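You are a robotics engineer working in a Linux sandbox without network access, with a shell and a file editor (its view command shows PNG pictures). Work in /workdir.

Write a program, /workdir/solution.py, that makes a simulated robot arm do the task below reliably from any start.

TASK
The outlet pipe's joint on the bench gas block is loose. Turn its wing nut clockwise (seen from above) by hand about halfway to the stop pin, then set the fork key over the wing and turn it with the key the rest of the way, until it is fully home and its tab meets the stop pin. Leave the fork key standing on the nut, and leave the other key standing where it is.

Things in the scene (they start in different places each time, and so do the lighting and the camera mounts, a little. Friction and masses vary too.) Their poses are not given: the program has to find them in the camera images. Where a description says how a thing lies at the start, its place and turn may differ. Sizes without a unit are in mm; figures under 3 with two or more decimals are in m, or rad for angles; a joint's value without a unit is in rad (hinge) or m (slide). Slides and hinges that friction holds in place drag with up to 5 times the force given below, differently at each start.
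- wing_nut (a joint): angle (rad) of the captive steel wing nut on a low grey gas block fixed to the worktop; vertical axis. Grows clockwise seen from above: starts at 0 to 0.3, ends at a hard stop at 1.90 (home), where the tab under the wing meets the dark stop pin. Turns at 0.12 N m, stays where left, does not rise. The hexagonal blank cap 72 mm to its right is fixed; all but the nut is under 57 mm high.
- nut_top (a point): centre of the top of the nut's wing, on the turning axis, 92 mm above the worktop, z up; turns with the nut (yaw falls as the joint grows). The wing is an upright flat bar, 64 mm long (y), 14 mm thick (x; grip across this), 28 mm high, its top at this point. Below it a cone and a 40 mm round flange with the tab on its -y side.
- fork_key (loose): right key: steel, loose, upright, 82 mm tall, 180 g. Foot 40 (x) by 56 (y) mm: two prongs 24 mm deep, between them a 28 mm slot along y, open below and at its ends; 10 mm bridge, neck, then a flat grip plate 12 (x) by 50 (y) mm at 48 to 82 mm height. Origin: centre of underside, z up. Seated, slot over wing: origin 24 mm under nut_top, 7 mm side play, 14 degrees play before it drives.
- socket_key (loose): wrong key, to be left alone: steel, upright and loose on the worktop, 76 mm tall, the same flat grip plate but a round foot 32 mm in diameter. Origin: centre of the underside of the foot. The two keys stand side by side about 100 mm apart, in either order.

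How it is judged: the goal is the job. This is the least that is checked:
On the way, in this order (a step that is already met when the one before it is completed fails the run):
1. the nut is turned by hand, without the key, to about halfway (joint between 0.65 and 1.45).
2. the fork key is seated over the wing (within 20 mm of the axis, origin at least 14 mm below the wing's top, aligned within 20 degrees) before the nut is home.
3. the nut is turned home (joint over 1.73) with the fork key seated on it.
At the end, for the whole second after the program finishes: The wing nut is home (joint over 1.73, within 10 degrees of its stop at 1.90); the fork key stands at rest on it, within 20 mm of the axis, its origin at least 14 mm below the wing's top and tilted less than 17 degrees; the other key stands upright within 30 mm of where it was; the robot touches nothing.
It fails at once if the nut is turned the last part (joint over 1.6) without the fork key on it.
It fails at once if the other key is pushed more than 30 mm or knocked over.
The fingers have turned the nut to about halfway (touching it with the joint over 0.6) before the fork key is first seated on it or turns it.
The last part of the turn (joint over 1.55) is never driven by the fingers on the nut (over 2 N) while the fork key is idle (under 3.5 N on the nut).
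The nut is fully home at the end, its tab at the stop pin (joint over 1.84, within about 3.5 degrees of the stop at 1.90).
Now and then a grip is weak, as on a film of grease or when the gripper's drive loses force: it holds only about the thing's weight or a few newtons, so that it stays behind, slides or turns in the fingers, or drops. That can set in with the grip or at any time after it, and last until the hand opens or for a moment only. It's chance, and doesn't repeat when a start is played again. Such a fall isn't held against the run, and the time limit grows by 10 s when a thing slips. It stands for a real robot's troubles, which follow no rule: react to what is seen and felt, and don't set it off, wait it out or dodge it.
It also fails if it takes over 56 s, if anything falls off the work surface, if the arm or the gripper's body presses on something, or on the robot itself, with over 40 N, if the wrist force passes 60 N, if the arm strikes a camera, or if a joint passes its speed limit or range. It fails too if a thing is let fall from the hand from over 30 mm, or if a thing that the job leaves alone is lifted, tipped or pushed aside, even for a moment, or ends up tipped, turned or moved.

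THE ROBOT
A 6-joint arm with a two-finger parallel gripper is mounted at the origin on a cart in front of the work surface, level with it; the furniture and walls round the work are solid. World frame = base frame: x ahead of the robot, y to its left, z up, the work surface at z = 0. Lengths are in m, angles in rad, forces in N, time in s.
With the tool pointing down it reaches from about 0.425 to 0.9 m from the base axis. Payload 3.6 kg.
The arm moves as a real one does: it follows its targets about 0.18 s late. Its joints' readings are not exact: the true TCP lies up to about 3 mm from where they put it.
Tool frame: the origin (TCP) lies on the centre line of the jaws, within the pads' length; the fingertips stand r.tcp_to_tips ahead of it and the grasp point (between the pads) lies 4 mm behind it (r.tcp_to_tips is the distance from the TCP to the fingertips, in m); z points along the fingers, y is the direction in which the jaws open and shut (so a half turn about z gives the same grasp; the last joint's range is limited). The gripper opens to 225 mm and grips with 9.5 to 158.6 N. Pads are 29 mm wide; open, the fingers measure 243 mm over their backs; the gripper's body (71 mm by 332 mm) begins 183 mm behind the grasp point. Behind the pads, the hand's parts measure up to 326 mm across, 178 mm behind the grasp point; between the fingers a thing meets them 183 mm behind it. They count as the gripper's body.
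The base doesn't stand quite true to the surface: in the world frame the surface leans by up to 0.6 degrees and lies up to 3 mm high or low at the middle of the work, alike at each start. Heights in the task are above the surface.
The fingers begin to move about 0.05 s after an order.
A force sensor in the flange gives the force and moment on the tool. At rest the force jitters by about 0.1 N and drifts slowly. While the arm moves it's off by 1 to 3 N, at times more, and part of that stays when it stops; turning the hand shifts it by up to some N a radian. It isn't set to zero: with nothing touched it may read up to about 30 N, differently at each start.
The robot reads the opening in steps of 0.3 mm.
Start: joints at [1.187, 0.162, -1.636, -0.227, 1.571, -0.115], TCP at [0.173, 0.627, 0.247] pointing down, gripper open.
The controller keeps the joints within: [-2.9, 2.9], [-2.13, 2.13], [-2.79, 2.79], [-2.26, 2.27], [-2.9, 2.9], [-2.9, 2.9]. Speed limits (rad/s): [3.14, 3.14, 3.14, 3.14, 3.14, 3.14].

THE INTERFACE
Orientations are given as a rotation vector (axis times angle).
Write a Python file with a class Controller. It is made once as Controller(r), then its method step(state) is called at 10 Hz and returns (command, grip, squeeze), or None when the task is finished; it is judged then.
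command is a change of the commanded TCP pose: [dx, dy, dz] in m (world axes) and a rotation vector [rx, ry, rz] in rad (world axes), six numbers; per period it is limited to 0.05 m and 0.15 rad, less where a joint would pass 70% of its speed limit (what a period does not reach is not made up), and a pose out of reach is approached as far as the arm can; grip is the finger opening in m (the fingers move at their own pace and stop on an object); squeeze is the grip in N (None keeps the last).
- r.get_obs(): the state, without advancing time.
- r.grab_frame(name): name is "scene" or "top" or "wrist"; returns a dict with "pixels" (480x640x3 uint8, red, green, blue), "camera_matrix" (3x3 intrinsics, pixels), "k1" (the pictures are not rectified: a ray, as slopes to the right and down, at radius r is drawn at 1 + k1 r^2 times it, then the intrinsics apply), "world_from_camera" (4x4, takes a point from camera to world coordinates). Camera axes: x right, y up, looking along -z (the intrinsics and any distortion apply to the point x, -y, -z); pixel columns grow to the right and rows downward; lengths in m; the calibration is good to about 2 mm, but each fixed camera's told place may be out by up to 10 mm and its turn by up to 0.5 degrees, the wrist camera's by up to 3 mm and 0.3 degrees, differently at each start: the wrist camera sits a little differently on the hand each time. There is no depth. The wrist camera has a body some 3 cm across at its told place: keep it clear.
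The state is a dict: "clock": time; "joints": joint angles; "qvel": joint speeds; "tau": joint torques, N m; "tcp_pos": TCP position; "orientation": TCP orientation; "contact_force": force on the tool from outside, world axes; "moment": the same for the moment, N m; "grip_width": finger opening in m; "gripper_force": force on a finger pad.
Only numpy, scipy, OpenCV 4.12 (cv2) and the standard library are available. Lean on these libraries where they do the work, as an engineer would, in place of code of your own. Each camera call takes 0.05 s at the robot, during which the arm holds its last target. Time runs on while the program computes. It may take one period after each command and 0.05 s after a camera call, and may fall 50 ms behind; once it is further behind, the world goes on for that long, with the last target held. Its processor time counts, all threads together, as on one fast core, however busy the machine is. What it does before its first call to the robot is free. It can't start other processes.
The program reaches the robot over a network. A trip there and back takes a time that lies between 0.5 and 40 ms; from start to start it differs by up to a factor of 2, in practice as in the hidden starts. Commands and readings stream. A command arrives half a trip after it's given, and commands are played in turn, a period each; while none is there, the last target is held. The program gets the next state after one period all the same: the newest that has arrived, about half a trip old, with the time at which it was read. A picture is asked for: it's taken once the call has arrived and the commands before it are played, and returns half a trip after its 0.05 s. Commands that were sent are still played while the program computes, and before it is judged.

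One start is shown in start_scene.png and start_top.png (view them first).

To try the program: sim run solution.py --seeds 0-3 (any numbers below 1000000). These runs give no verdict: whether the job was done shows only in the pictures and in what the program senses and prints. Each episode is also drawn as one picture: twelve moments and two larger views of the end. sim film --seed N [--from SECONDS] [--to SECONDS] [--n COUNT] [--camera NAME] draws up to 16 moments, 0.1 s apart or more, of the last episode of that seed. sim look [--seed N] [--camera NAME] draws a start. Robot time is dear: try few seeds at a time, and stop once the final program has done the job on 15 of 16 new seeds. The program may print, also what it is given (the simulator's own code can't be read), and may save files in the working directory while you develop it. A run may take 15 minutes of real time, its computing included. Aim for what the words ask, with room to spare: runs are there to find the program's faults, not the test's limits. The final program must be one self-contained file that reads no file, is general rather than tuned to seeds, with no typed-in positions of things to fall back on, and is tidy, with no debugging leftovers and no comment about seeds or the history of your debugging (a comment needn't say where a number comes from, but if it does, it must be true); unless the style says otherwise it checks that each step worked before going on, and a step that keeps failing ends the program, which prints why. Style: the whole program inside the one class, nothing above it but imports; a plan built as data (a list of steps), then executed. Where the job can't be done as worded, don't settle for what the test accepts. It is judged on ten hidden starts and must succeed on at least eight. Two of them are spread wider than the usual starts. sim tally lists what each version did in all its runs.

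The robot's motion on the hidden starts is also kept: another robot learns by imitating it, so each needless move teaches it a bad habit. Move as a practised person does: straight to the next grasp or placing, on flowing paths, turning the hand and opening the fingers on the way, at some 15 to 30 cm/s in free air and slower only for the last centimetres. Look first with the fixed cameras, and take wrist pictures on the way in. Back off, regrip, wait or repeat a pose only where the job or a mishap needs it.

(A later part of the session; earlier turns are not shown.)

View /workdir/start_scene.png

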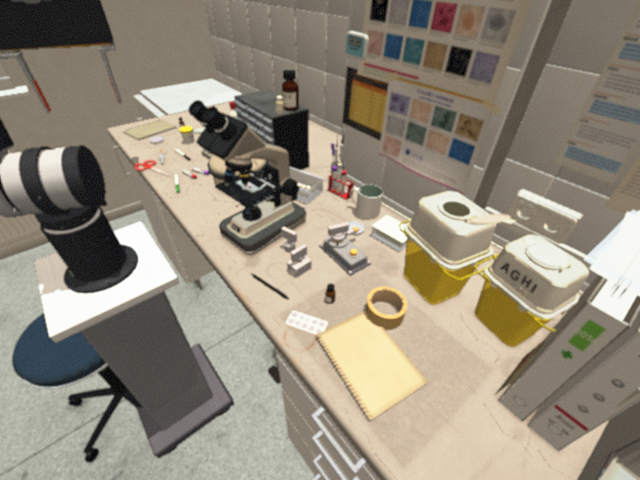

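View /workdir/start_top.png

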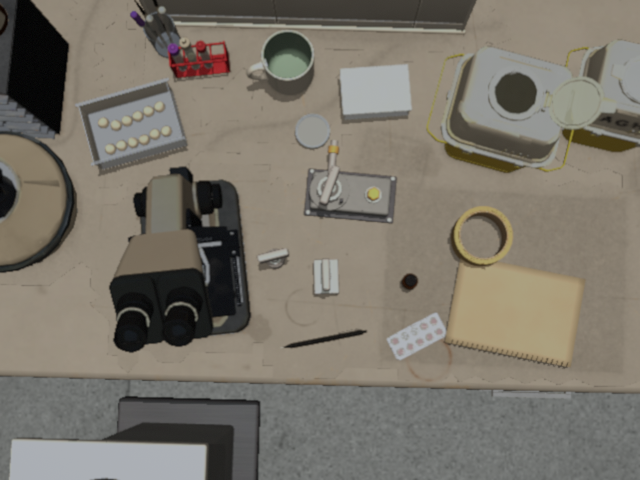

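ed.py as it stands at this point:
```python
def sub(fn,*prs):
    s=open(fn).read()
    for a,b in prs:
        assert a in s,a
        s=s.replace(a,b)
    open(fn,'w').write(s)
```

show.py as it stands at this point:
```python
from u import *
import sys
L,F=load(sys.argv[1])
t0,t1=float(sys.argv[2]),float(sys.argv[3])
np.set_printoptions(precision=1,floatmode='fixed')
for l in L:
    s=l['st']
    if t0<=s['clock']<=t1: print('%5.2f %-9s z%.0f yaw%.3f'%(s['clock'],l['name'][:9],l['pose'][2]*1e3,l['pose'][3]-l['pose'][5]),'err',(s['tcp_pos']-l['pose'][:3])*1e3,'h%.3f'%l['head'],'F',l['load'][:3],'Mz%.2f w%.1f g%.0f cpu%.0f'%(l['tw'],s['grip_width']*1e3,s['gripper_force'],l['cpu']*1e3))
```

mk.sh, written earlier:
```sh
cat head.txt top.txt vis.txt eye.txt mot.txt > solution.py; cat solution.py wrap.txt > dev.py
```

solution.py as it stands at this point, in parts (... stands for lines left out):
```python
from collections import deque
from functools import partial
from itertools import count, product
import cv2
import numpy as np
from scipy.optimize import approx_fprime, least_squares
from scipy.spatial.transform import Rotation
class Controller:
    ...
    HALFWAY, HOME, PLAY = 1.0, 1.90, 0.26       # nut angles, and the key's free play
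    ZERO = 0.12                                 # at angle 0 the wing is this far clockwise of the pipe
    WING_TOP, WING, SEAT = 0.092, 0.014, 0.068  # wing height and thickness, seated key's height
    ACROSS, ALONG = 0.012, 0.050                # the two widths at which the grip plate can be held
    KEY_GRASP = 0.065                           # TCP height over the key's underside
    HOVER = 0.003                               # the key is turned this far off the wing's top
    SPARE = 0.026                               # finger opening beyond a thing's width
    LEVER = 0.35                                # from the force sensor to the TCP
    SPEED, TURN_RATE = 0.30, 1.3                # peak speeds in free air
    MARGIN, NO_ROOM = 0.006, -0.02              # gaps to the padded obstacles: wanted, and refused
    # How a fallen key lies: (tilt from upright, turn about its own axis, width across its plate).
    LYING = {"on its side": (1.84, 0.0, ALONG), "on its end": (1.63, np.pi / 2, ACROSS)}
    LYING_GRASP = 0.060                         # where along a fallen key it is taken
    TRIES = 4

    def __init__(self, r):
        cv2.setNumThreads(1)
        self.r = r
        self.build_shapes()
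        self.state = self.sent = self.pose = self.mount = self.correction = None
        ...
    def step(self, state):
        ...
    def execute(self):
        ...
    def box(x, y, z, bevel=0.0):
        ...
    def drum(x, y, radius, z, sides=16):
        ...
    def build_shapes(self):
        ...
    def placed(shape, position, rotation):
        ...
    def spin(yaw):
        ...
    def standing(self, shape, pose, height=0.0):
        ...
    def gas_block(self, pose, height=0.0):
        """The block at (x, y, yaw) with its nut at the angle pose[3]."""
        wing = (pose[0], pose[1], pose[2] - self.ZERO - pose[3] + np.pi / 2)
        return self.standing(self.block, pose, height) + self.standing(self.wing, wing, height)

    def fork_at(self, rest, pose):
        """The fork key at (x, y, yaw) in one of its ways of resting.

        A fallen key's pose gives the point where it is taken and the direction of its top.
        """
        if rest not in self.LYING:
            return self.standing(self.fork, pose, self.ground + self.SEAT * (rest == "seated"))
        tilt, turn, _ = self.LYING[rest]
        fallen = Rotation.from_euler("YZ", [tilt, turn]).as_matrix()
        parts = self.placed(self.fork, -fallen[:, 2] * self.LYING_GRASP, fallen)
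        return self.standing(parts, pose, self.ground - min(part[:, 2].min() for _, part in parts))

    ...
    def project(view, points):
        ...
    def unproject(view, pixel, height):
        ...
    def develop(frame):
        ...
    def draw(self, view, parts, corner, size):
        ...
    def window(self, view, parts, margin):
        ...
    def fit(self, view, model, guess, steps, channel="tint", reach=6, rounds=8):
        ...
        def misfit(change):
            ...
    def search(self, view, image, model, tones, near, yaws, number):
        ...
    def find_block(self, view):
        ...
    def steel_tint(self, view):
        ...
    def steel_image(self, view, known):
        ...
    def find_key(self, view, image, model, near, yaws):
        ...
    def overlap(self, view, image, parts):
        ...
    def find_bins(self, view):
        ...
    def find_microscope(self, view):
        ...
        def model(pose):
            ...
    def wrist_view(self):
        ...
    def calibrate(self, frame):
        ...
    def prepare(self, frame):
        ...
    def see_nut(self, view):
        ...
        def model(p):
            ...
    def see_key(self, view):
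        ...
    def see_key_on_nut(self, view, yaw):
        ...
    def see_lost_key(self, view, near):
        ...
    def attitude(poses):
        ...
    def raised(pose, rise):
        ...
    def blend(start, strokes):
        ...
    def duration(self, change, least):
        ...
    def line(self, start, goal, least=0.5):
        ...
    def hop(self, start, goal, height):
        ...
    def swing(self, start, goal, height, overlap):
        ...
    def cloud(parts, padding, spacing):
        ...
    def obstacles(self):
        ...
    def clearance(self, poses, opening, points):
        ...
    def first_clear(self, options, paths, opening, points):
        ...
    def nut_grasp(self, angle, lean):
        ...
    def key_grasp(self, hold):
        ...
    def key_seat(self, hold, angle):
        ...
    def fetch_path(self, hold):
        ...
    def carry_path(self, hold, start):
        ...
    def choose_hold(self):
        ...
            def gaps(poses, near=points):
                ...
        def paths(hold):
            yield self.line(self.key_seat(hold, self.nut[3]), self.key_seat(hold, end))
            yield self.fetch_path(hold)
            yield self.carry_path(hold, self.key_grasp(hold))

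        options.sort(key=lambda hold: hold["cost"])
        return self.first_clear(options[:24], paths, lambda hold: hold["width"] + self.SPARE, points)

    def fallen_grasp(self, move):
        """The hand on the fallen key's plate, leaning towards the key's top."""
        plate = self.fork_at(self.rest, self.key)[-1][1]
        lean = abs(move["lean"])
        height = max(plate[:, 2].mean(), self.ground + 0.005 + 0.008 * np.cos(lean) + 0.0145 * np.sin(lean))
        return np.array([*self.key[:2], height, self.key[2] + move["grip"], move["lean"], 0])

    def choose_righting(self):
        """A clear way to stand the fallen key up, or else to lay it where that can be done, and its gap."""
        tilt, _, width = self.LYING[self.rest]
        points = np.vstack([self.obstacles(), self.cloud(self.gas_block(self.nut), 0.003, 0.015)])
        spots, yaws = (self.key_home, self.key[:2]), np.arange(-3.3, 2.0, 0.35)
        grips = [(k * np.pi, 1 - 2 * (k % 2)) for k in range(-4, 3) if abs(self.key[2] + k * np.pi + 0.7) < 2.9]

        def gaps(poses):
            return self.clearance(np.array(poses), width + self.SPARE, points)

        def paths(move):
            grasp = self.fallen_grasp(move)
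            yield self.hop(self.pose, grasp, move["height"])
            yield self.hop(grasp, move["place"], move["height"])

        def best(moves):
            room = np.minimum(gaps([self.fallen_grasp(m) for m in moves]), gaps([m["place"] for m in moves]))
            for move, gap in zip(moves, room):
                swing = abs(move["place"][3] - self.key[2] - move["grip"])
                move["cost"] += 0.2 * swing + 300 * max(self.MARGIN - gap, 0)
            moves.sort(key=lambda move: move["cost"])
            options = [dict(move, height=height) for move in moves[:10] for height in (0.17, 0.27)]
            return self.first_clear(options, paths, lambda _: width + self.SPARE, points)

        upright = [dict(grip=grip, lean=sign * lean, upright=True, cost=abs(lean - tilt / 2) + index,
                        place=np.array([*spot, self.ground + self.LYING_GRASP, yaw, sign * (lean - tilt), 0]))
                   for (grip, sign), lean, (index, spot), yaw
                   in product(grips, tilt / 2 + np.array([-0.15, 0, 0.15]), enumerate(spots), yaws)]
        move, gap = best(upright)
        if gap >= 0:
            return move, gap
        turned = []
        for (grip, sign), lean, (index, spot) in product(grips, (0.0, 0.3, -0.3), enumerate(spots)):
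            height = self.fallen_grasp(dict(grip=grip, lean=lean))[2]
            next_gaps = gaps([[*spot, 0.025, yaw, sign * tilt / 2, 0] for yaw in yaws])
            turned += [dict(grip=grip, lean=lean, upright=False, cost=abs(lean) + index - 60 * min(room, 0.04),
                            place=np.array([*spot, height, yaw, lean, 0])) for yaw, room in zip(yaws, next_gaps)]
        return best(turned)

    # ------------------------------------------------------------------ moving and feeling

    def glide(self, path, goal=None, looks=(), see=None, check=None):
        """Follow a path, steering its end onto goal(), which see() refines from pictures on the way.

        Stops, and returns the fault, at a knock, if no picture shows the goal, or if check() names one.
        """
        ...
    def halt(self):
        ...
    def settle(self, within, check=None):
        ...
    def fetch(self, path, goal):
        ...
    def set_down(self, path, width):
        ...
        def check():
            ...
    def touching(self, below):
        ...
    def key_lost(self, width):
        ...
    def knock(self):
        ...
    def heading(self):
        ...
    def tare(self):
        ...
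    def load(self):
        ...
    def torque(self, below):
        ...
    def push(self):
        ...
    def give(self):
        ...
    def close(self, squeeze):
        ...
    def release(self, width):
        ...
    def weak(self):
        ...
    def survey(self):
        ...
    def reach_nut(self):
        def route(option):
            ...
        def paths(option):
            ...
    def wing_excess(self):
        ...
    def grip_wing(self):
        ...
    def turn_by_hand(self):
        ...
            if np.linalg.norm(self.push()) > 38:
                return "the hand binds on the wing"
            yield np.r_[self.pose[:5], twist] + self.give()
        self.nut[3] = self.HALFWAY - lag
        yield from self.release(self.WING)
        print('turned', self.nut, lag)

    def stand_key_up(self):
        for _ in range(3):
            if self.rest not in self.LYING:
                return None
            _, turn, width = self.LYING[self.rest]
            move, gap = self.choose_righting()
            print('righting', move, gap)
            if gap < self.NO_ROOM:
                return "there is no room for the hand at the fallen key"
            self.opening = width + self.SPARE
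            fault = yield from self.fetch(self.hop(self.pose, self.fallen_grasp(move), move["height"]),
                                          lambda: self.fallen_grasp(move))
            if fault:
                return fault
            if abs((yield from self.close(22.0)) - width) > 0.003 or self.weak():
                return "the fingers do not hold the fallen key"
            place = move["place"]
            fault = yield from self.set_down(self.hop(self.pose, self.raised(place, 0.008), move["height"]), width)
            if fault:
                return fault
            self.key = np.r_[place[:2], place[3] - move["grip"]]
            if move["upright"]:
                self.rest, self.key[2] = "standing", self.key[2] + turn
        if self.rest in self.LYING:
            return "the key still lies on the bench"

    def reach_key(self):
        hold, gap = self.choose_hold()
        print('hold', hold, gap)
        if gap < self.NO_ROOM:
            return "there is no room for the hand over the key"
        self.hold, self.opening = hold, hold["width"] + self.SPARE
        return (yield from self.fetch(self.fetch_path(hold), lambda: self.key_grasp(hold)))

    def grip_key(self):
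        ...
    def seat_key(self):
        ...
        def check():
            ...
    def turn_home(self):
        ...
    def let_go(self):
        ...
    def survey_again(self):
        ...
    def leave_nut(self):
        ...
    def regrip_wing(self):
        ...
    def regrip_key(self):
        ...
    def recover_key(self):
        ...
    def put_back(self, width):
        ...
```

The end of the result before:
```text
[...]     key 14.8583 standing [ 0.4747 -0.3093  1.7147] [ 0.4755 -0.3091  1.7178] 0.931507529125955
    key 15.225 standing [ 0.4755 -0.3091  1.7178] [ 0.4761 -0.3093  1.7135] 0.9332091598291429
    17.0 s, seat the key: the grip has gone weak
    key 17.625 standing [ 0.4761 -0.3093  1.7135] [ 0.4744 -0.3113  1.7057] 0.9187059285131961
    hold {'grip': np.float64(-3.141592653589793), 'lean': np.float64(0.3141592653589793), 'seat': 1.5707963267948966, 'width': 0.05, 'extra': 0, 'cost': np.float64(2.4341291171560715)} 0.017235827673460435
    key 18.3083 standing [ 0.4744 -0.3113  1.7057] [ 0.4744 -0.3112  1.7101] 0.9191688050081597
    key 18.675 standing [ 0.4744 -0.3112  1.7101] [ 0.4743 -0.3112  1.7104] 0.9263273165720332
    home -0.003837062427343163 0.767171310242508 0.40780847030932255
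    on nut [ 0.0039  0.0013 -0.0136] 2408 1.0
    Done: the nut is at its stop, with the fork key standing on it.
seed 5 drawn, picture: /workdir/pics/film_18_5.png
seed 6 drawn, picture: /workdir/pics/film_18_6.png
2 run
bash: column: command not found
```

```bash
cd /workdir; cat >> ed.py <<'E'
def cut(fn,a,b,new):
    s=open(fn).read();i=s.index(a);j=s.index(b,i) if b else len(s)
    open(fn,'w').write(s[:i]+new+s[j:])
E
python - <<'E'
from ed import sub,cut
sub('top.txt',('''(tilt from upright, turn about its own axis, width across its plate).
    LYING = {"on its side": (1.84, 0.0, ALONG), "on its end": (1.63, np.pi / 2, ACROSS)}
    LYING_GRASP = 0.060                         # where along a fallen key it is taken
''','''(tilt from upright, turn about its own axis, plate's width, foot's width).
    LYING = {"on its side": (1.84, 0.0, ALONG, 0.056), "on its end": (1.63, np.pi / 2, ACROSS, 0.040)}
    MIDDLE, PLATE, FOOT = 0.041, 0.060, 0.026   # places along a fallen key, from its underside
'''))
sub('vis.txt',('tilt, turn, _ = self.LYING[rest]','tilt, turn = self.LYING[rest][:2]'),('self.LYING_GRASP','self.MIDDLE'),("gives the point where it is taken and","gives its middle and"))
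cut('mot.txt','    def fallen_grasp','    # ------------------------------------------------------------------ moving','''    def fallen_grasp(self, move, key):
        """The hand on a fallen key's plate, to stand it up, or on its foot, to lay it elsewhere."""
        tilt, turn = self.LYING[self.rest][:2]
        along, height = (self.PLATE, 0.025 if turn else 0.012) if move["upright"] else (self.FOOT, 0.038 if turn else 0.028)
        lean = abs(move["lean"])
        height = max(height, 0.005 + 0.008 * np.cos(lean) + 0.0145 * np.sin(lean))
        spot = key[:2] + (along - self.MIDDLE) * np.sin(tilt) * self.spin(key[2])[:2, 0]
        return np.array([*spot, self.ground + height, key[2] + move["grip"], move["lean"], 0])

    def choose_righting(self):
        """A clear way to stand the fallen key up, or else to lay it where that can be done, and its gap."""
        tilt, turn, plate, foot = self.LYING[self.rest]
        block = self.cloud(self.gas_block(self.nut), 0.003, 0.015)
        points = np.vstack([self.obstacles(), block])
        grips = [(k * np.pi, 1 - 2 * (k % 2)) for k in range(-4, 3) if abs(self.key[2] + k * np.pi + 0.7) < 2.9]
        spots = [self.key_home, self.key[:2]] + [self.key_home + shift for shift in ((0.03, 0), (0, -0.03), (0.03, -0.03))]
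        low = points[points[:, 2] < 0.1, :2]
        spots = [(spot, 0.3 * index + 100 * max(0.055 - np.linalg.norm(low - spot, axis=1).min(), 0))
                 for index, spot in enumerate(spots)]
        places = list(product(spots, np.arange(-3.3, 2.0, 0.4)))

        def gaps(poses, width):
            poses, where = np.unique(poses, axis=0, return_inverse=True)
            return self.clearance(poses, width + self.SPARE, points)[where.ravel()]

        def paths(move):
            grasp = self.fallen_grasp(move, self.key)
            yield self.hop(self.pose, grasp, move["height"])
            yield self.hop(grasp, move["place"], move["height"])

        def roomy(takes, width):
            room = gaps([self.fallen_grasp(take, self.key) for take in takes], width)
            return [take for take, gap in zip(takes, room) if gap > 0]

        def best(moves, width):
            if not moves:
                return None, -np.inf
            for move, gap in zip(moves, gaps([move["place"] for move in moves], width)):
                swing = abs(move["place"][3] - self.key[2] - move["grip"])
                move.update(width=width, cost=move["cost"] + 0.2 * swing + 300 * max(self.MARGIN - gap, 0))
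            moves.sort(key=lambda move: move["cost"])
            options = [dict(move, height=height) for move in moves[:8] for height in (0.17, 0.27)]
            return self.first_clear(options, paths, lambda _: width + self.SPARE, points)

        takes = [dict(grip=grip, sign=sign, lean=sign * (tilt / 2 + more), upright=True)
                 for (grip, sign), more in product(grips, (-0.15, 0, 0.15))]
        move, gap = best([dict(take, cost=cost, key=np.r_[spot, yaw - take["grip"] + turn], place=np.array(
            [*spot, self.ground + self.PLATE, yaw, take["lean"] - take["sign"] * tilt, 0]))
            for take, ((spot, cost), yaw) in product(roomy(takes, plate), places)], plate)
        if gap >= 0:
            return move, gap
        takes = [dict(grip=grip, sign=sign, lean=lean, upright=False)
                 for (grip, sign), lean in product(grips, (0, 0.3, -0.3, 0.55, -0.55, 0.8, -0.8))]
        moves = []
        for grip, sign in grips:
            keys = [np.r_[spot, yaw - grip] for (spot, _), yaw in places]
            later = gaps([self.fallen_grasp(dict(grip=grip, lean=sign * tilt / 2, upright=True), key) for key in keys], plate)
            moves += [dict(take, key=key, place=self.fallen_grasp(take, key),
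                           cost=cost + abs(take["lean"]) + 100 * max(0.02 - room, 0))
                      for take in roomy(takes, foot) if take["grip"] == grip
                      for key, ((_, cost), _), room in zip(keys, places, later) if room > 0]
        return best(moves, foot)

''')
cut('mot.txt','    def stand_key_up','    def reach_key','''    def stand_key_up(self):
        for _ in range(3):
            if self.rest not in self.LYING:
                return None
            move, gap = self.choose_righting()
            print('righting', move, gap)
            if gap < self.NO_ROOM:
                return "there is no room for the hand at the fallen key"
            width, grasp = move["width"], lambda: self.fallen_grasp(move, self.key)
            self.opening = width + self.SPARE
            fault = yield from self.fetch(self.hop(self.pose, grasp(), move["height"]), grasp)
            if fault:
                return fault
            if abs((yield from self.close(22.0)) - width) > 0.003 or self.weak():
                return "the fingers do not hold the fallen key"
            fault = yield from self.set_down(self.hop(self.pose, self.raised(move["place"], 0.008), move["height"]), width)
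            if fault:
                return fault
            self.key, self.rest = move["key"], "standing" if move["upright"] else self.rest
        if self.rest in self.LYING:
            return "the key still lies on the bench"

''')
E
sh mk.sh
cat > t9.py <<'E'
exec(open('t3.py').read().split("    t1=time")[0]+'''
    rng=np.random.default_rng(s);C.nut[3]=1.
    u=rng.uniform(0,.5);C.key=np.r_[C.key[:2]*(1-u)+u*C.nut[:2]+rng.normal(0,.015,2),rng.uniform(0,6.28)];C.rest=list(C.LYING)[s%2]
    low=np.vstack([C.cloud(C.gas_block(C.nut),0,.015)[:,:2],C.other[None,:2]])
    if np.linalg.norm(low-C.key[:2],axis=1).min()<.045: continue
    C.pose=np.r_[C.key[:2],.27,-1.2,0,0];o=f'{s} {C.rest} {C.key.round(2)}'
    for k in range(3):
        t=time.process_time();m,g=C.choose_righting()
        if m is None: o+=' NONE';break
        o+=' | up%d lean %.2f gap %.3f t%.1f'%(m['upright'],m['lean'],g,time.process_time()-t)
        C.key=m['key'];C.pose=m['place']
        if m['upright']:break
    print(o)
''')
E
OPENBLAS_NUM_THREADS=1 python t9.py 100 160
```

```text
100 on its side [ 0.49 -0.31  0.27] | up0 lean 0.80 gap -0.013 t0.1 | up0 lean -0.80 gap -0.008 t0.3 | up0 lean -0.55 gap 0.017 t0.2
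101 on its end [ 0.49 -0.34  3.71] | up1 lean 0.66 gap 0.008 t0.1
102 on its side [ 0.54 -0.37  1.87] | up0 lean 0.30 gap 0.011 t0.1 | up0 lean 0.30 gap 0.022 t0.2 | up0 lean 0.30 gap 0.022 t0.2
103 on its end [ 0.45 -0.34  5.4 ] | up0 lean 0.30 gap 0.008 t0.0 | up1 lean -0.66 gap 0.012 t0.1
109 on its end [ 0.45 -0.31  2.08] | up0 lean 0.55 gap -0.039 t0.1 | up0 lean 0.80 gap -0.039 t0.3 | up0 lean 0.55 gap 0.005 t0.3
111 on its end [ 0.48 -0.42  4.13] | up1 lean 0.66 gap 0.010 t0.2
112 on its side [ 0.38 -0.4   0.11] | up0 lean 0.80 gap -0.022 t0.2 NONE
113 on its end [ 0.46 -0.33  3.83] | up0 lean 0.30 gap 0.010 t0.4 | up0 lean 0.30 gap 0.010 t0.3 | up0 lean 0.30 gap 0.010 t0.3
115 on its end [ 0.45 -0.46  5.16] | up0 lean 0.00 gap 0.024 t0.1 | up1 lean 0.96 gap 0.010 t0.1
116 on its side [ 0.34 -0.3   5.97] | up1 lean 0.92 gap 0.002 t0.2
117 on its end [ 0.5  -0.45  2.26] | up0 lean 0.00 gap 0.011 t0.0 | up1 lean -0.96 gap 0.014 t0.1
120 on its side [ 0.44 -0.32  4.11] | up0 lean -0.30 gap 0.000 t0.1 | up1 lean -1.07 gap 0.011 t0.1
121 on its end [ 0.43 -0.31  3.65] | up0 lean 0.55 gap 0.004 t0.3 | up0 lean 0.30 gap 0.044 t0.3 | up0 lean 0.30 gap 0.044 t0.2
122 on its side [ 0.43 -0.26  1.31] | up0 lean -0.30 gap -0.047 t0.2 | up0 lean 0.30 gap -0.046 t0.3 | up0 lean 0.30 gap 0.017 t0.2
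123 on its end [ 0.5  -0.4   1.16] NONE
125 on its end [ 0.49 -0.34  1.13] | up0 lean 0.30 gap 0.001 t0.1 | up0 lean 0.30 gap 0.021 t0.2 | up0 lean 0.30 gap 0.021 t0.2
126 on its side [ 0.38 -0.27  0.77] | up0 lean 0.00 gap 0.001 t0.2 | up1 lean -0.92 gap 0.002 t0.1
127 on its end [ 0.51 -0.26  5.72] | up1 lean 0.66 gap 0.006 t0.1
128 on its side [ 0.38 -0.32  2.54] | up0 lean 0.80 gap -0.044 t0.1 | up0 lean 0.55 gap -0.042 t0.3 | up0 lean 0.55 gap 0.015 t0.3
129 on its end [ 0.46 -0.41  5.61] | up0 lean 0.00 gap 0.011 t0.0 | up1 lean -0.66 gap 0.022 t0.1
131 on its end [ 0.49 -0.35  0.94] | up0 lean -0.30 gap -0.019 t0.2 NONE
132 on its side [ 0.55 -0.42  5.54] | up0 lean 0.30 gap 0.006 t0.1 | up1 lean -0.77 gap 0.006 t0.1
135 on its end [ 0.46 -0.36  6.2 ] | up0 lean 0.55 gap 0.002 t0.1 | up1 lean -0.81 gap 0.007 t0.1
136 on its side [ 0.44 -0.44  2.33] | up0 lean 0.00 gap 0.046 t0.1 | up1 lean -0.77 gap 0.049 t0.1
137 on its end [ 0.53 -0.31  3.93] | up1 lean -0.66 gap 0.009 t0.1
138 on its side [ 0.49 -0.39  5.89] | up0 lean 0.30 gap 0.035 t0.1 | up1 lean -0.77 gap 0.032 t0.1
139 on its end [ 0.38 -0.3   0.47] | up0 lean 0.55 gap -0.042 t0.2 | up0 lean 0.55 gap -0.041 t0.3 | up0 lean 0.30 gap 0.012 t0.3
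142 on its side [ 0.32 -0.31  6.03] NONE
143 on its end [ 0.44 -0.4   4.11] | up1 lean -0.81 gap 0.008 t0.2
145 on its end [ 0.44 -0.34  1.31] | up0 lean 0.00 gap 0.013 t0.1 | up1 lean -0.66 gap 0.011 t0.1
149 on its end [ 0.35 -0.31  4.64] | up0 lean 0.00 gap 0.008 t0.1 | up0 lean 0.00 gap 0.008 t0.3 | up0 lean 0.00 gap 0.008 t0.3
150 on its side [ 0.56 -0.26  2.1 ] NONE
151 on its end [ 0.52 -0.33  4.33] | up0 lean -0.30 gap 0.016 t0.1 | up1 lean 0.81 gap 0.002 t0.3
152 on its side [ 0.48 -0.28  3.38] NONE
155 on its end [ 0.45 -0.42  4.04] | up1 lean 0.96 gap 0.013 t0.1
156 on its side [ 0.34 -0.39  0.46] | up0 lean 0.00 gap 0.007 t0.1 | up1 lean 0.92 gap 0.008 t0.1
157 on its end [ 0.34 -0.29  1.23] | up0 lean 0.00 gap 0.012 t0.1 | up0 lean 0.00 gap 0.011 t0.3 | up0 lean 0.00 gap 0.011 t0.3
159 on its end [ 0.53 -0.32  1.82] | up0 lean -0.30 gap -0.004 t0.2 NONE
```

```bash
cd /workdir; python - <<'E'
from ed import sub
sub('mot.txt',('for move in moves[:8] for height in (0.17, 0.27)]','for move in moves[:30] for height in (0.2, 0.33)]'))
E
sh mk.sh; OPENBLAS_NUM_THREADS=1 python t9.py 100 160 | grep -v "up1"; cat > t10.py <<'E'
src=open('t9.py').read().replace("for k in range(3):","for k in range(2):").replace("        t=time.process_time();m,g","        res.clear();m,g").replace("        if m is None","        print([(r[0] and (r[0]['lean'],r[0]['place'],r[0]['cost']),r[1]) for r in res])\n        if m is None")
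exec(src)
E
for s in 102 113 149; do python t10.py $s $((s+1)); done
```

```text
102 on its side [ 0.54 -0.37  1.87] | up0 lean 0.30 gap 0.011 t0.1 | up0 lean 0.30 gap 0.022 t0.5 | up0 lean 0.30 gap 0.022 t0.5
112 on its side [ 0.38 -0.4   0.11] | up0 lean 0.80 gap -0.022 t0.6 NONE
122 on its side [ 0.43 -0.26  1.31] | up0 lean 0.30 gap -0.046 t0.6 | up0 lean 0.30 gap -0.046 t0.8 | up0 lean 0.30 gap 0.017 t0.6
123 on its end [ 0.5  -0.4   1.16] NONE
125 on its end [ 0.49 -0.34  1.13] | up0 lean 0.30 gap 0.002 t0.3 | up0 lean 0.30 gap 0.021 t0.4 | up0 lean 0.30 gap 0.021 t0.4
128 on its side [ 0.38 -0.32  2.54] | up0 lean 0.80 gap -0.044 t0.4 | up0 lean 0.30 gap -0.040 t0.8 | up0 lean 0.30 gap 0.036 t0.6
131 on its end [ 0.49 -0.35  0.94] | up0 lean -0.30 gap -0.019 t0.5 NONE
139 on its end [ 0.38 -0.3   0.47] | up0 lean 0.55 gap -0.041 t0.5 | up0 lean 0.55 gap -0.041 t0.6 | up0 lean 0.30 gap 0.012 t0.5
142 on its side [ 0.32 -0.31  6.03] NONE
149 on its end [ 0.35 -0.31  4.64] | up0 lean 0.00 gap 0.008 t0.1 | up0 lean 0.00 gap 0.008 t0.5 | up0 lean 0.00 gap 0.008 t0.5
150 on its side [ 0.56 -0.26  2.1 ] NONE
152 on its side [ 0.48 -0.28  3.38] NONE
157 on its end [ 0.34 -0.29  1.23] | up0 lean 0.00 gap 0.012 t0.1 | up0 lean 0.00 gap 0.012 t0.7 | up0 lean 0.00 gap 0.012 t0.7
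159 on its end [ 0.53 -0.32  1.82] | up0 lean -0.30 gap -0.004 t0.4 NONE
[((0.3, array([ 0.5057, -0.398 ,  0.028 , -0.1   ,  0.3   ,  0.    ]), np.float64(2.3361796761983182)), np.float64(0.011148682591902253))]
[((0.92, array([ 0.4913, -0.3965,  0.06  ,  1.1   , -0.92  ,  0.    ]), np.float64(0.8683185307179585)), np.float64(-0.011462618762143316)), ((0.3, array([ 0.5057, -0.398 ,  0.028 , -0.1   ,  0.3   ,  0.    ]), np.float64(2.1012200028512917)), np.float64(0.021681830103098626))]
102 on its side [ 0.54 -0.37  1.87] | up0 lean 0.30 gap 0.011 t0.4 | up0 lean 0.30 gap 0.022 t0.8
[((-0.6649999999999999, array([ 0.4436, -0.3336,  0.06  , -1.7   ,  0.965 ,  0.    ]), np.float64(0.4784611410747541)), np.float64(0.009130885400963719))]
113 on its end [ 0.46 -0.33  3.83] | up1 lean -0.66 gap 0.009 t0.6
[((0, array([ 0.3554, -0.2853,  0.038 , -2.1   ,  0.    ,  0.    ]), np.float64(0.09085860793033192)), np.float64(0.00820537329524363))]
[((0.965, array([ 0.3479, -0.2982,  0.06  ,  1.1   , -0.665 ,  0.    ]), np.float64(0.6399999999999997)), np.float64(-0.0015208142433834337)), ((0, array([ 0.3554, -0.2853,  0.038 , -2.1   ,  0.    ,  0.    ]), np.float64(0.0)), np.float64(0.00820537329524363))]
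149 on its end [ 0.35 -0.31  4.64] | up0 lean 0.00 gap 0.008 t0.4 | up0 lean 0.00 gap 0.008 t0.9
```

```bash
cd /workdir; python - <<'E'
from ed import sub
sub('mot.txt',('def choose_righting(self):','def choose_righting(self, least):'),('''        if gap >= 0:
''','''        if gap >= least:
'''),('''        for _ in range(3):
            if self.rest not in''','''        for least in (-0.004, self.NO_ROOM):
            if self.rest not in'''),('self.choose_righting()','self.choose_righting(least)'),('moves[:30]','moves[:24]'))
E
sh mk.sh; sed "s/^FAULT = None/FAULT = ('open','seat_key',9,2)/" dev.py > devf.py; sim run devf.py --seeds 5,7,8 | grep -v -e "nut [0-9o]" -e pads -e survey -e turned
```

```text
seed 5: ran (20.11 s, 2.16 s of it while the program computed)
  peaks (forces smoothed over 0.04 s; joint_speed as a share of its limit): {'wrist_N': 6.54, 'joint_speed': 0.38}
  printed:
    LOG 9722
    hold {'grip': np.float64(-4.71238898038469), 'lean': np.float64(0.17453292519943295), 'seat': 0.0, 'width': 0.012, 'extra': 0, 'cost': np.float64(1.1614020783744363)} 0.006219701319553642
    key 10.3417 standing [ 0.4694 -0.3481  2.6379] [ 0.4693 -0.3483  2.6423] 0.910654792970872
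    key 10.7 standing [ 0.4693 -0.3483  2.6423] [ 0.4693 -0.3483  2.6475] 0.9039630643949871
    13.1 s, seat the key: the key slipped from the fingers
    finds [('standing', array([ 0.4857, -0.3417,  0.2944]), 0.8413560822090583), ('on its side', array([ 0.4645, -0.348 ,  3.5334]), 0.9548150720734764), ('on its end', None, 0.0)]
    righting None -inf
    14.2 s, stand the key up if it has fallen: there is no room for the hand at the fallen key
    finds [('standing', array([ 0.4858, -0.3415,  0.3083]), 0.852065258698256), ('on its side', array([ 0.4644, -0.3481,  3.5354]), 0.953413335434233), ('on its end', None, 0.0)]
    righting None -inf
    15.5 s, stand the key up if it has fallen: there is no room for the hand at the fallen key
    finds [('standing', array([ 0.4859, -0.3414,  0.3174]), 0.8497657565270558), ('on its side', array([ 0.4645, -0.348 ,  3.5358]), 0.9530481092102912), ('on its end', None, 0.0)]
    righting None -inf
    16.9 s, stand the key up if it has fallen: there is no room for the hand at the fallen key
    finds [('standing', array([ 0.4859, -0.3414,  0.3153]), 0.8516466839309679), ('on its side', array([ 0.4645, -0.3481,  3.5365]), 0.9526204129135399), ('on its end', None, 0.0)]
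    righting None -inf
    18.3 s, stand the key up if it has fallen: there is no room for the hand at the fallen key
    Giving up at 'stand the key up if it has fallen': there is no room for the hand at the fallen key
seed 7: ran (23.43 s, 0.69 s of it while the program computed)
  peaks (forces smoothed over 0.04 s; joint_speed as a share of its limit): {'wrist_N': 9.47, 'joint_speed': 0.51}
  printed:
    LOG 0102
    hold {'grip': np.float64(-3.141592653589793), 'lean': np.float64(0.0), 'seat': 1.5707963267948966, 'width': 0.05, 'extra': 0, 'cost': np.float64(1.720965851313752)} 0.00758995769107723
    key 10.1167 standing [ 0.4075 -0.3962  2.9463] [ 0.4086 -0.3963  2.9458] 0.8580828622984733
    key 10.4833 standing [ 0.4086 -0.3963  2.9458] [ 0.4078 -0.3957  2.9499] 0.8124083231250839
    12.8 s, seat the key: the key slipped from the fingers
    finds [('standing', array([ 0.4997, -0.3437, -0.0457]), 0.9685881434465872), ('on its side', array([ 0.7398, -0.4345,  3.4083]), 0.739490483570912), ('on its end', None, 0.0)]
    hold {'grip': np.float64(0.0), 'lean': np.float64(0.3141592653589793), 'seat': 1.5707963267948966, 'width': 0.05, 'extra': 0, 'cost': np.float64(2.0978866205787514)} 0.018646085797211623
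    key 15.3 standing [ 0.4997 -0.3437 -0.0457] [ 0.4996 -0.3429 -0.0499] 0.9056241800586982
    key 15.6667 standing [ 0.4996 -0.3429 -0.0499] [ 0.5002 -0.3424 -0.05  ] 0.8804041333400923
    home -0.0038327179004307155 1.0912721014311277 0.8306580308187621
    on nut [ 0.0041 -0.0004 -0.0299] 2252 0.9960035523978685
    Done: the nut is at its stop, with the fork key standing on it.
seed 8: ran (24.52 s, 1.97 s of it while the program computed)
  peaks (forces smoothed over 0.04 s; joint_speed as a share of its limit): {'wrist_N': 31.3, 'joint_speed': 0.4}
  printed:
    LOG 0126
    hold {'grip': np.float64(-1.5707963267948966), 'lean': np.float64(0.0), 'seat': 0.0, 'width': 0.012, 'extra': 0, 'cost': np.float64(0.7132358299823156)} 0.010293353065026468
    key 10.4667 standing [ 0.3923 -0.374  -0.0858] [ 0.3928 -0.3735 -0.0815] 0.9548869706887866
    key 10.8333 standing [ 0.3928 -0.3735 -0.0815] [ 0.3934 -0.3733 -0.0814] 0.9254531035267781
    12.2 s, seat the key: the grip has gone weak
    key 14.5333 standing [ 0.3934 -0.3733 -0.0814] [ 0.3933 -0.3732 -0.0867] 0.9229281335100767
    hold {'grip': np.float64(-1.5707963267948966), 'lean': np.float64(0.0), 'seat': 0.0, 'width': 0.012, 'extra': 0, 'cost': np.float64(0.508077903205161)} 0.00949945283786579
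    key 15.2083 standing [ 0.3933 -0.3732 -0.0867] [ 0.3932 -0.3733 -0.0857] 0.9115619015627767
    key 15.575 standing [ 0.3932 -0.3733 -0.0857] [ 0.3932 -0.3734 -0.0921] 0.9194413429076734
    17.8 s, seat the key: the key slipped from the fingers
    finds [('standing', array([ 0.4372, -0.3855,  2.436 ]), 0.8639806275173257), ('on its side', array([ 0.4188, -0.3731,  2.4754]), 0.9674196864373323), ('on its end', None, 0.0)]
    righting None -inf
    18.9 s, stand the key up if it has fallen: there is no room for the hand at the fallen key
    finds [('standing', array([ 0.4371, -0.3855,  2.4422]), 0.8610991809968174), ('on its side', array([ 0.4188, -0.373 ,  2.4752]), 0.9650252650186556), ('on its end', None, 0.0)]
    righting None -inf
    20.2 s, stand the key up if it has fallen: there is no room for the hand at the fallen key
    finds [('standing', array([ 0.4372, -0.3856,  2.438 ]), 0.8616116540550999), ('on its side', array([ 0.4188, -0.3731,  2.4748]), 0.9656662978285602), ('on its end', None, 0.0)]
    righting None -inf
    21.4 s, stand the key up if it has fallen: there is no room for the hand at the fallen key
    finds [('standing', array([ 0.4373, -0.3854,  2.432 ]), 0.8628712960818459), ('on its side', array([ 0.4188, -0.373 ,  2.4753]), 0.9651165832717646), ('on its end', None, 0.0)]
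    righting None -inf
    22.7 s, stand the key up if it has fallen: there is no room for the hand at the fallen key
    Giving up at 'stand the key up if it has fallen': there is no room for the hand at the fallen key
seed 5 drawn, picture: /workdir/pics/film_21_5.png
seed 7 drawn, picture: /workdir/pics/film_21_7.png
seed 8 drawn, picture: /workdir/pics/film_21_8.png
3 run
```

```bash
cd /workdir; python - <<'E'
from ed import sub,cut
sub('top.txt',('''(tilt from upright, turn about its own axis, plate's width, foot's width).
    LYING = {"on its side": (1.84, 0.0, ALONG, 0.056), "on its end": (1.63, np.pi / 2, ACROSS, 0.040)}
    MIDDLE, PLATE, FOOT = 0.041, 0.060, 0.026   # places along a fallen key, from its underside
''','''its tilt from upright, its turn about its own axis, and three holds on it,
    # each as (distance from the key's underside, TCP height, width).
    LYING = {
        "on its side": dict(tilt=1.84, turn=0.0, plate=(0.060, 0.012, 0.050),
                            foot=(0.026, 0.028, 0.056), length=(0.039, 0.0, 0.085)),
        "on its end": dict(tilt=1.63, turn=np.pi / 2, plate=(0.060, 0.025, 0.012),
                           foot=(0.026, 0.038, 0.040), length=(0.041, 0.028, 0.083))}
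    MIDDLE = 0.041                              # half the key's length
'''))
sub('vis.txt',('''        tilt, turn = self.LYING[rest][:2]
        fallen = Rotation.from_euler("YZ", [tilt, turn]).as_matrix()
''','''        fallen = Rotation.from_euler("YZ", [self.LYING[rest]["tilt"], self.LYING[rest]["turn"]]).as_matrix()
'''))
cut('mot.txt','    def fallen_grasp','    # ------------------------------------------------------------------ moving','''    def fallen_grasp(self, take, key):
        """The hand on a fallen key, with the fingertips just clear of the worktop."""
        along, height, _ = self.LYING[self.rest][take["by"]]
        height = max(height, 0.004 + 0.008 * np.cos(take["lean"]) + 0.0145 * abs(np.sin(take["lean"])))
        spot = key[:2] + (along - self.MIDDLE) * np.array([np.cos(key[2]), np.sin(key[2])])
        return np.array([*spot, self.ground + height, key[2] + take["grip"], take["lean"], 0])

    def choose_righting(self, least):
        """A clear way to stand the fallen key up, or else to lay it where that can be done, and its gap.

        Standing it up takes it by the plate with the hand leaning towards its top, and ends leaning the other way.
        """
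        lying, points = self.LYING[self.rest], np.vstack([self.obstacles(), self.cloud(self.gas_block(self.nut), 0.003, 0.015)])
        tilt, low = lying["tilt"], points[points[:, 2] < 0.1, :2]
        spots = [self.key_home, self.key[:2]] + [self.key_home + shift for shift in ((0.03, 0), (0, -0.03), (0.03, -0.03))]
        costs = [0.3 * index + 100 * max(0.055 - np.linalg.norm(low - spot, axis=1).min(), 0)
                 for index, spot in enumerate(spots)]
        places = list(product(zip(spots, costs), np.arange(-3.3, 2.0, 0.4)))
        quarters = [k for k in range(-8, 6) if abs(self.key[2] + k * np.pi / 2 + 0.7) < 2.9]

        def opening(take):
            return lying[take["by"]][2] + self.SPARE

        def gaps(poses, take):
            return self.clearance(np.array(poses), opening(take), points)

        def paths(move):
            grasp = self.fallen_grasp(move, self.key)
            yield self.hop(self.pose, grasp, move["height"])
            yield self.hop(grasp, move["place"], move["height"])

        def best(takes, ends):
            moves = []
            for take in takes:
                gap = gaps([self.fallen_grasp(take, self.key)], take)[0]
                if gap > -0.01:
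                    keys, poses, extras = ends(take)
                    moves += [dict(take, key=key, place=pose, cost=extra + 0.2 * abs(pose[3] - self.key[2] - take["grip"])
                                   + 300 * max(self.MARGIN - min(gap, room), 0))
                              for key, pose, extra, room in zip(keys, poses, extras, gaps(poses, take))]
            moves.sort(key=lambda move: move["cost"])
            options = [dict(move, height=height) for move in moves[:20] for height in (0.2, 0.33)]
            return self.first_clear(options, paths, opening, points)

        def stood(take):
            lean = take["lean"] - np.sign(take["lean"]) * tilt
            return zip(*[(np.r_[spot, yaw - take["grip"] + lying["turn"]],
                          np.array([*spot, self.ground + lying["plate"][0], yaw, lean, 0]), cost)
                         for (spot, cost), yaw in places])

        move, gap = best([dict(by="plate", grip=k * np.pi / 2, lean=(1 - k % 4) * (tilt / 2 + more))
                          for k in quarters if k % 2 == 0 for more in (-0.15, 0, 0.15)], stood)
        if gap >= least:
            return move, gap
        later = dict(by="plate", grip=0.0, lean=tilt / 2)
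        rooms = gaps([self.fallen_grasp(later, np.r_[spot, yaw]) for (spot, _), yaw in places], later)
        handy = sorted(((cost + 100 * max(0.02 - room, 0), *spot, yaw)
                        for ((spot, cost), yaw), room in zip(places, rooms)))[:8]

        def laid(take):
            keys = [np.array([x, y, yaw + 2 * np.pi * np.round((-0.7 - yaw - take["grip"]) / (2 * np.pi))])
                    for _, x, y, yaw in handy]
            return keys, [self.fallen_grasp(take, key) for key in keys], [
                place[0] + abs(take["lean"]) + (take["by"] == "length") for place in handy]

        return best([dict(by="length" if k % 2 else "foot", grip=k * np.pi / 2, lean=lean)
                     for k in quarters for lean in (0, 0.3, -0.3, 0.5, -0.5, 0.7, -0.7)], laid)

''')
sub('mot.txt',('width, grasp = move["width"], lambda:','width, grasp = self.LYING[self.rest][move["by"]][2], lambda:'),('if move["upright"] else','if move["by"] == "plate" else'),('self.close(22.0)) - width) > 0.003','self.close(22.0)) - width) > 0.004'),
('''            fault = yield from self.set_down(self.hop(self.pose, self.raised(move["place"], 0.008), move["height"]), width)
''','''            path = self.hop(self.pose, self.raised(move["place"], 0.008), move["height"])
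            fault = yield from self.set_down(path, self.state["grip_width"])
'''))
sub('t9.py',("m['upright'],","m['by']=='plate',"),("if m['upright']","if m['by']=='plate'"),("range(3)","(-.004,-.02)"),("choose_righting()","choose_righting(k)"),("lean %.2f","%s lean %.2f"),("m['lean']","m['by'],m['lean']"),("C.rest=list(C.LYING)[s%2]","C.rest=list(C.LYING)[s%3==0]"))
E
sh mk.sh; OPENBLAS_NUM_THREADS=1 python t9.py 100 160; python show.py 0126 11.3 14.6
```

```text
100 on its side [ 0.49 -0.31  0.27] | up0 foot lean 0.70 gap -0.003 t0.2 | up1 plate lean -0.77 gap -0.001 t0.4
101 on its side [ 0.49 -0.34  3.71] | up1 plate lean 0.77 gap 0.009 t0.1
102 on its end [ 0.54 -0.37  1.87] | up0 foot lean 0.30 gap -0.007 t0.2 | up1 plate lean -0.81 gap 0.004 t0.3
103 on its side [ 0.45 -0.34  5.4 ] | up0 foot lean 0.30 gap 0.008 t0.1 | up0 foot lean 0.30 gap 0.008 t0.1
109 on its side [ 0.45 -0.31  2.08] | up0 length lean 0.70 gap 0.000 t0.2 | up1 plate lean -0.77 gap -0.004 t0.3
111 on its end [ 0.48 -0.42  4.13] | up1 plate lean 0.66 gap 0.010 t0.1
112 on its side [ 0.38 -0.4   0.11] | up0 length lean 0.00 gap 0.007 t0.1 | up1 plate lean -0.77 gap 0.009 t0.2
113 on its side [ 0.46 -0.33  3.83] | up1 plate lean -0.77 gap 0.009 t0.1
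115 on its side [ 0.45 -0.46  5.16] | up0 foot lean 0.00 gap 0.017 t0.1 | up1 plate lean -0.77 gap 0.019 t0.1
116 on its side [ 0.34 -0.3   5.97] | up1 plate lean 0.77 gap 0.004 t0.3
117 on its end [ 0.5  -0.45  2.26] | up0 foot lean 0.00 gap 0.011 t0.1 | up1 plate lean -0.96 gap 0.014 t0.1
120 on its end [ 0.44 -0.32  4.11] | up1 plate lean -0.81 gap -0.002 t0.3
121 on its side [ 0.43 -0.31  3.65] | up1 plate lean 1.07 gap 0.015 t0.4
122 on its side [ 0.43 -0.26  1.31] | up0 foot lean 0.50 gap -0.049 t0.4 | up0 foot lean -0.70 gap -0.049 t0.5
123 on its end [ 0.5  -0.4   1.16] | up0 length lean 0.00 gap 0.008 t0.1 | up1 plate lean -0.66 gap 0.008 t0.1
125 on its side [ 0.49 -0.34  1.13] | up0 foot lean 0.70 gap -0.004 t0.4 | up1 plate lean -0.77 gap -0.004 t0.3
126 on its end [ 0.38 -0.27  0.77] | up0 length lean 0.50 gap 0.004 t0.2 | up1 plate lean 0.81 gap 0.009 t0.1
127 on its side [ 0.51 -0.26  5.72] | up0 foot lean 0.70 gap -0.004 t0.2 | up1 plate lean -0.77 gap 0.001 t0.3
128 on its side [ 0.38 -0.32  2.54] | up0 length lean 0.30 gap 0.030 t0.1 | up1 plate lean -0.77 gap -0.007 t0.3
129 on its end [ 0.46 -0.41  5.61] | up0 foot lean 0.00 gap 0.011 t0.1 | up1 plate lean -0.66 gap 0.014 t0.1
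131 on its side [ 0.49 -0.35  0.94] | up0 length lean 0.50 gap -0.016 t0.4 | up1 plate lean 0.77 gap -0.014 t0.2
132 on its end [ 0.55 -0.42  5.54] | up0 foot lean 0.30 gap 0.011 t0.1 | up1 plate lean -0.66 gap 0.016 t0.1
135 on its end [ 0.46 -0.36  6.2 ] | up0 length lean -0.30 gap 0.011 t0.2 | up1 plate lean -0.66 gap 0.007 t0.2
136 on its side [ 0.44 -0.44  2.33] | up0 foot lean 0.00 gap 0.046 t0.1 | up1 plate lean -0.77 gap 0.053 t0.1
137 on its side [ 0.53 -0.31  3.93] | up1 plate lean -0.77 gap -0.001 t0.2
138 on its end [ 0.49 -0.39  5.89] | up0 foot lean 0.30 gap 0.007 t0.1 | up1 plate lean 0.66 gap 0.015 t0.1
139 on its side [ 0.38 -0.3   0.47] | up0 foot lean 0.30 gap -0.048 t0.4 | up0 foot lean -0.50 gap -0.048 t0.5
142 on its side [ 0.32 -0.31  6.03] | up0 length lean 0.00 gap 0.013 t0.1 | up0 length lean 0.00 gap 0.013 t0.4
143 on its side [ 0.44 -0.4   4.11] | up1 plate lean -1.07 gap 0.019 t0.1
145 on its side [ 0.44 -0.34  1.31] | up0 foot lean 0.00 gap 0.001 t0.4 | up1 plate lean -0.77 gap 0.006 t0.3
149 on its side [ 0.35 -0.31  4.64] | up0 foot lean 0.30 gap 0.018 t0.1 | up0 foot lean 0.30 gap 0.018 t0.4
150 on its end [ 0.56 -0.26  2.1 ] | up0 foot lean 0.50 gap -0.018 t0.3 | up0 length lean 0.50 gap -0.018 t0.2
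151 on its side [ 0.52 -0.33  4.33] | up1 plate lean 0.92 gap -0.001 t0.3
152 on its side [ 0.48 -0.28  3.38] | up0 length lean 0.50 gap 0.007 t0.3 | up1 plate lean -0.77 gap 0.007 t0.1
155 on its side [ 0.45 -0.42  4.04] | up1 plate lean 0.92 gap 0.009 t0.1
156 on its end [ 0.34 -0.39  0.46] | up0 foot lean 0.00 gap 0.018 t0.1 | up1 plate lean 0.96 gap 0.009 t0.1
157 on its side [ 0.34 -0.29  1.23] | up0 foot lean 0.00 gap 0.013 t0.1 | up0 foot lean 0.00 gap 0.013 t0.5
159 on its end [ 0.53 -0.32  1.82] | up0 foot lean 0.30 gap -0.004 t0.4 | up1 plate lean -0.96 gap -0.003 t0.3
11.33 reach_key z61 yaw-1.652 err [ 0.2 -0.4 18.5] h-1.653 F [0.6 1.2 0.6] Mz0.14 w37.9 g0 cpu1
11.43 reach_key z61 yaw-1.652 err [ 0.1 -0.4 10.7] h-1.653 F [0.5 1.2 0.2] Mz0.15 w37.9 g0 cpu0
11.53 reach_key z61 yaw-1.652 err [ 0.0 -0.2  5.1] h-1.653 F [ 0.5  1.3 -0.2] Mz0.14 w37.9 g0 cpu0
11.63 grip_key  z61 yaw-1.652 err [-0.1 -0.2  2.4] h-1.653 F [0.0 0.0 0.0] Mz0.00 w37.9 g0 cpu1
11.73 grip_key  z61 yaw-1.652 err [-0.3 -0.4  1.4] h-1.653 F [-0.1  0.1  1.1] Mz0.00 w36.6 g0 cpu1
11.83 grip_key  z61 yaw-1.652 err [-0.3 -0.4  1.0] h-1.653 F [-0.0  0.1  1.1] Mz-0.01 w25.5 g0 cpu0
11.93 grip_key  z61 yaw-1.652 err [-0.3 -0.4  0.8] h-1.653 F [ 0.9 -0.1  2.0] Mz0.00 w12.5 g0 cpu0
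12.03 seat_key  z68 yaw-1.652 err [-0.3 -0.4 -5.8] h-1.653 F [-0.3  0.5  2.8] Mz0.01 w11.9 g16 cpu0
12.13 seat_key  z85 yaw-1.652 err [ -0.2  -0.4 -22.8] h-1.653 F [-0.3  0.1  2.6] Mz0.01 w11.9 g16 cpu0
12.23 recover_k z83 yaw-1.652 err [ -1.4   1.0 -21.0] h-1.653 F [ 0.4 -0.7 -1.2] Mz-0.00 w11.9 g5 cpu0
12.33 recover_k z78 yaw-1.652 err [ -3.4   3.5 -10.2] h-1.653 F [-0.5  0.3  1.0] Mz-0.00 w11.9 g5 cpu1
12.43 recover_k z72 yaw-1.652 err [-2.5  2.5  3.0] h-1.653 F [-0.3 -0.0  2.1] Mz0.02 w11.9 g5 cpu0
12.53 recover_k z67 yaw-1.652 err [-1.9  1.7  9.6] h-1.653 F [ 0.2 -0.1 -0.7] Mz-0.01 w11.9 g5 cpu0
12.63 recover_k z65 yaw-1.652 err [-0.6  0.2 12.3] h-1.653 F [-0.6  0.4  0.3] Mz-0.01 w11.9 g5 cpu0
12.73 recover_k z63 yaw-1.652 err [ 2.1 -2.8 12.7] h-1.653 F [-0.3 -0.2  2.3] Mz-0.00 w11.9 g5 cpu0
12.83 recover_k z62 yaw-1.652 err [ 1.6 -1.9  9.5] h-1.652 F [ 0.1 -0.0  1.1] Mz-0.02 w11.9 g5 cpu0
12.93 recover_k z60 yaw-1.652 err [ 1.0 -1.0  7.2] h-1.652 F [ 0.5 -0.1  0.6] Mz-0.01 w11.9 g5 cpu0
13.03 recover_k z59 yaw-1.652 err [ 0.6 -0.4  6.0] h-1.652 F [ 0.4 -0.1  0.3] Mz0.01 w11.9 g5 cpu0
13.13 recover_k z57 yaw-1.652 err [ 0.4 -0.1  5.4] h-1.652 F [ 0.5 -0.1  0.8] Mz-0.01 w11.9 g5 cpu0
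13.23 recover_k z56 yaw-1.652 err [0.2 0.0 5.1] h-1.652 F [ 0.4 -0.1  0.6] Mz-0.01 w11.9 g5 cpu0
13.33 recover_k z54 yaw-1.652 err [0.2 0.1 4.9] h-1.652 F [ 0.4 -0.1  0.9] Mz-0.01 w11.9 g5 cpu0
13.43 recover_k z53 yaw-1.652 err [0.1 0.2 4.9] h-1.652 F [ 0.4 -0.0  1.5] Mz-0.02 w11.9 g5 cpu0
13.53 recover_k z51 yaw-1.652 err [0.1 0.2 4.8] h-1.652 F [0.5 0.0 1.4] Mz-0.00 w11.9 g5 cpu0
13.63 recover_k z50 yaw-1.652 err [0.1 0.2 4.8] h-1.652 F [ 0.5 -0.0  1.7] Mz-0.02 w11.9 g5 cpu0
13.73 recover_k z48 yaw-1.652 err [0.1 0.2 4.8] h-1.652 F [ 0.4 -0.1  1.1] Mz-0.01 w11.9 g5 cpu1
13.83 recover_k z48 yaw-1.652 err [0.1 0.2 3.3] h-1.652 F [ 0.5 -0.0  1.4] Mz0.00 w11.9 g5 cpu1
13.93 recover_k z48 yaw-1.652 err [ 0.3 -0.0  2.1] h-1.652 F [ 0.4 -0.2  3.1] Mz0.01 w13.6 g1 cpu0
14.03 recover_k z59 yaw-1.652 err [-0.1  0.5 -9.4] h-1.652 F [ 0.0 -0.1  0.1] Mz0.01 w24.4 g0 cpu0
14.13 recover_k z83 yaw-1.652 err [ -0.1   0.4 -33.8] h-1.652 F [-0.0 -0.2  0.8] Mz0.03 w37.1 g0 cpu0
14.23 recover_k z112 yaw-1.652 err [ -1.8   2.7 -62.0] h-1.652 F [-0.3  0.3 -4.1] Mz-0.00 w47.6 g0 cpu1
14.33 recover_k z136 yaw-1.652 err [ -3.2   4.3 -74.6] h-1.652 F [-0.1  0.1 -2.0] Mz-0.00 w49.9 g0 cpu0
14.43 recover_k z146 yaw-1.652 err [ -2.4   3.3 -62.6] h-1.652 F [-0.0 -0.2 -1.1] Mz0.00 w49.9 g0 cpu0
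14.53 reach_key z146 yaw-1.653 err [ -1.7   2.4 -38.3] h-1.652 F [ 0.1 -0.2  3.2] Mz-0.00 w49.9 g0 cpu62
```

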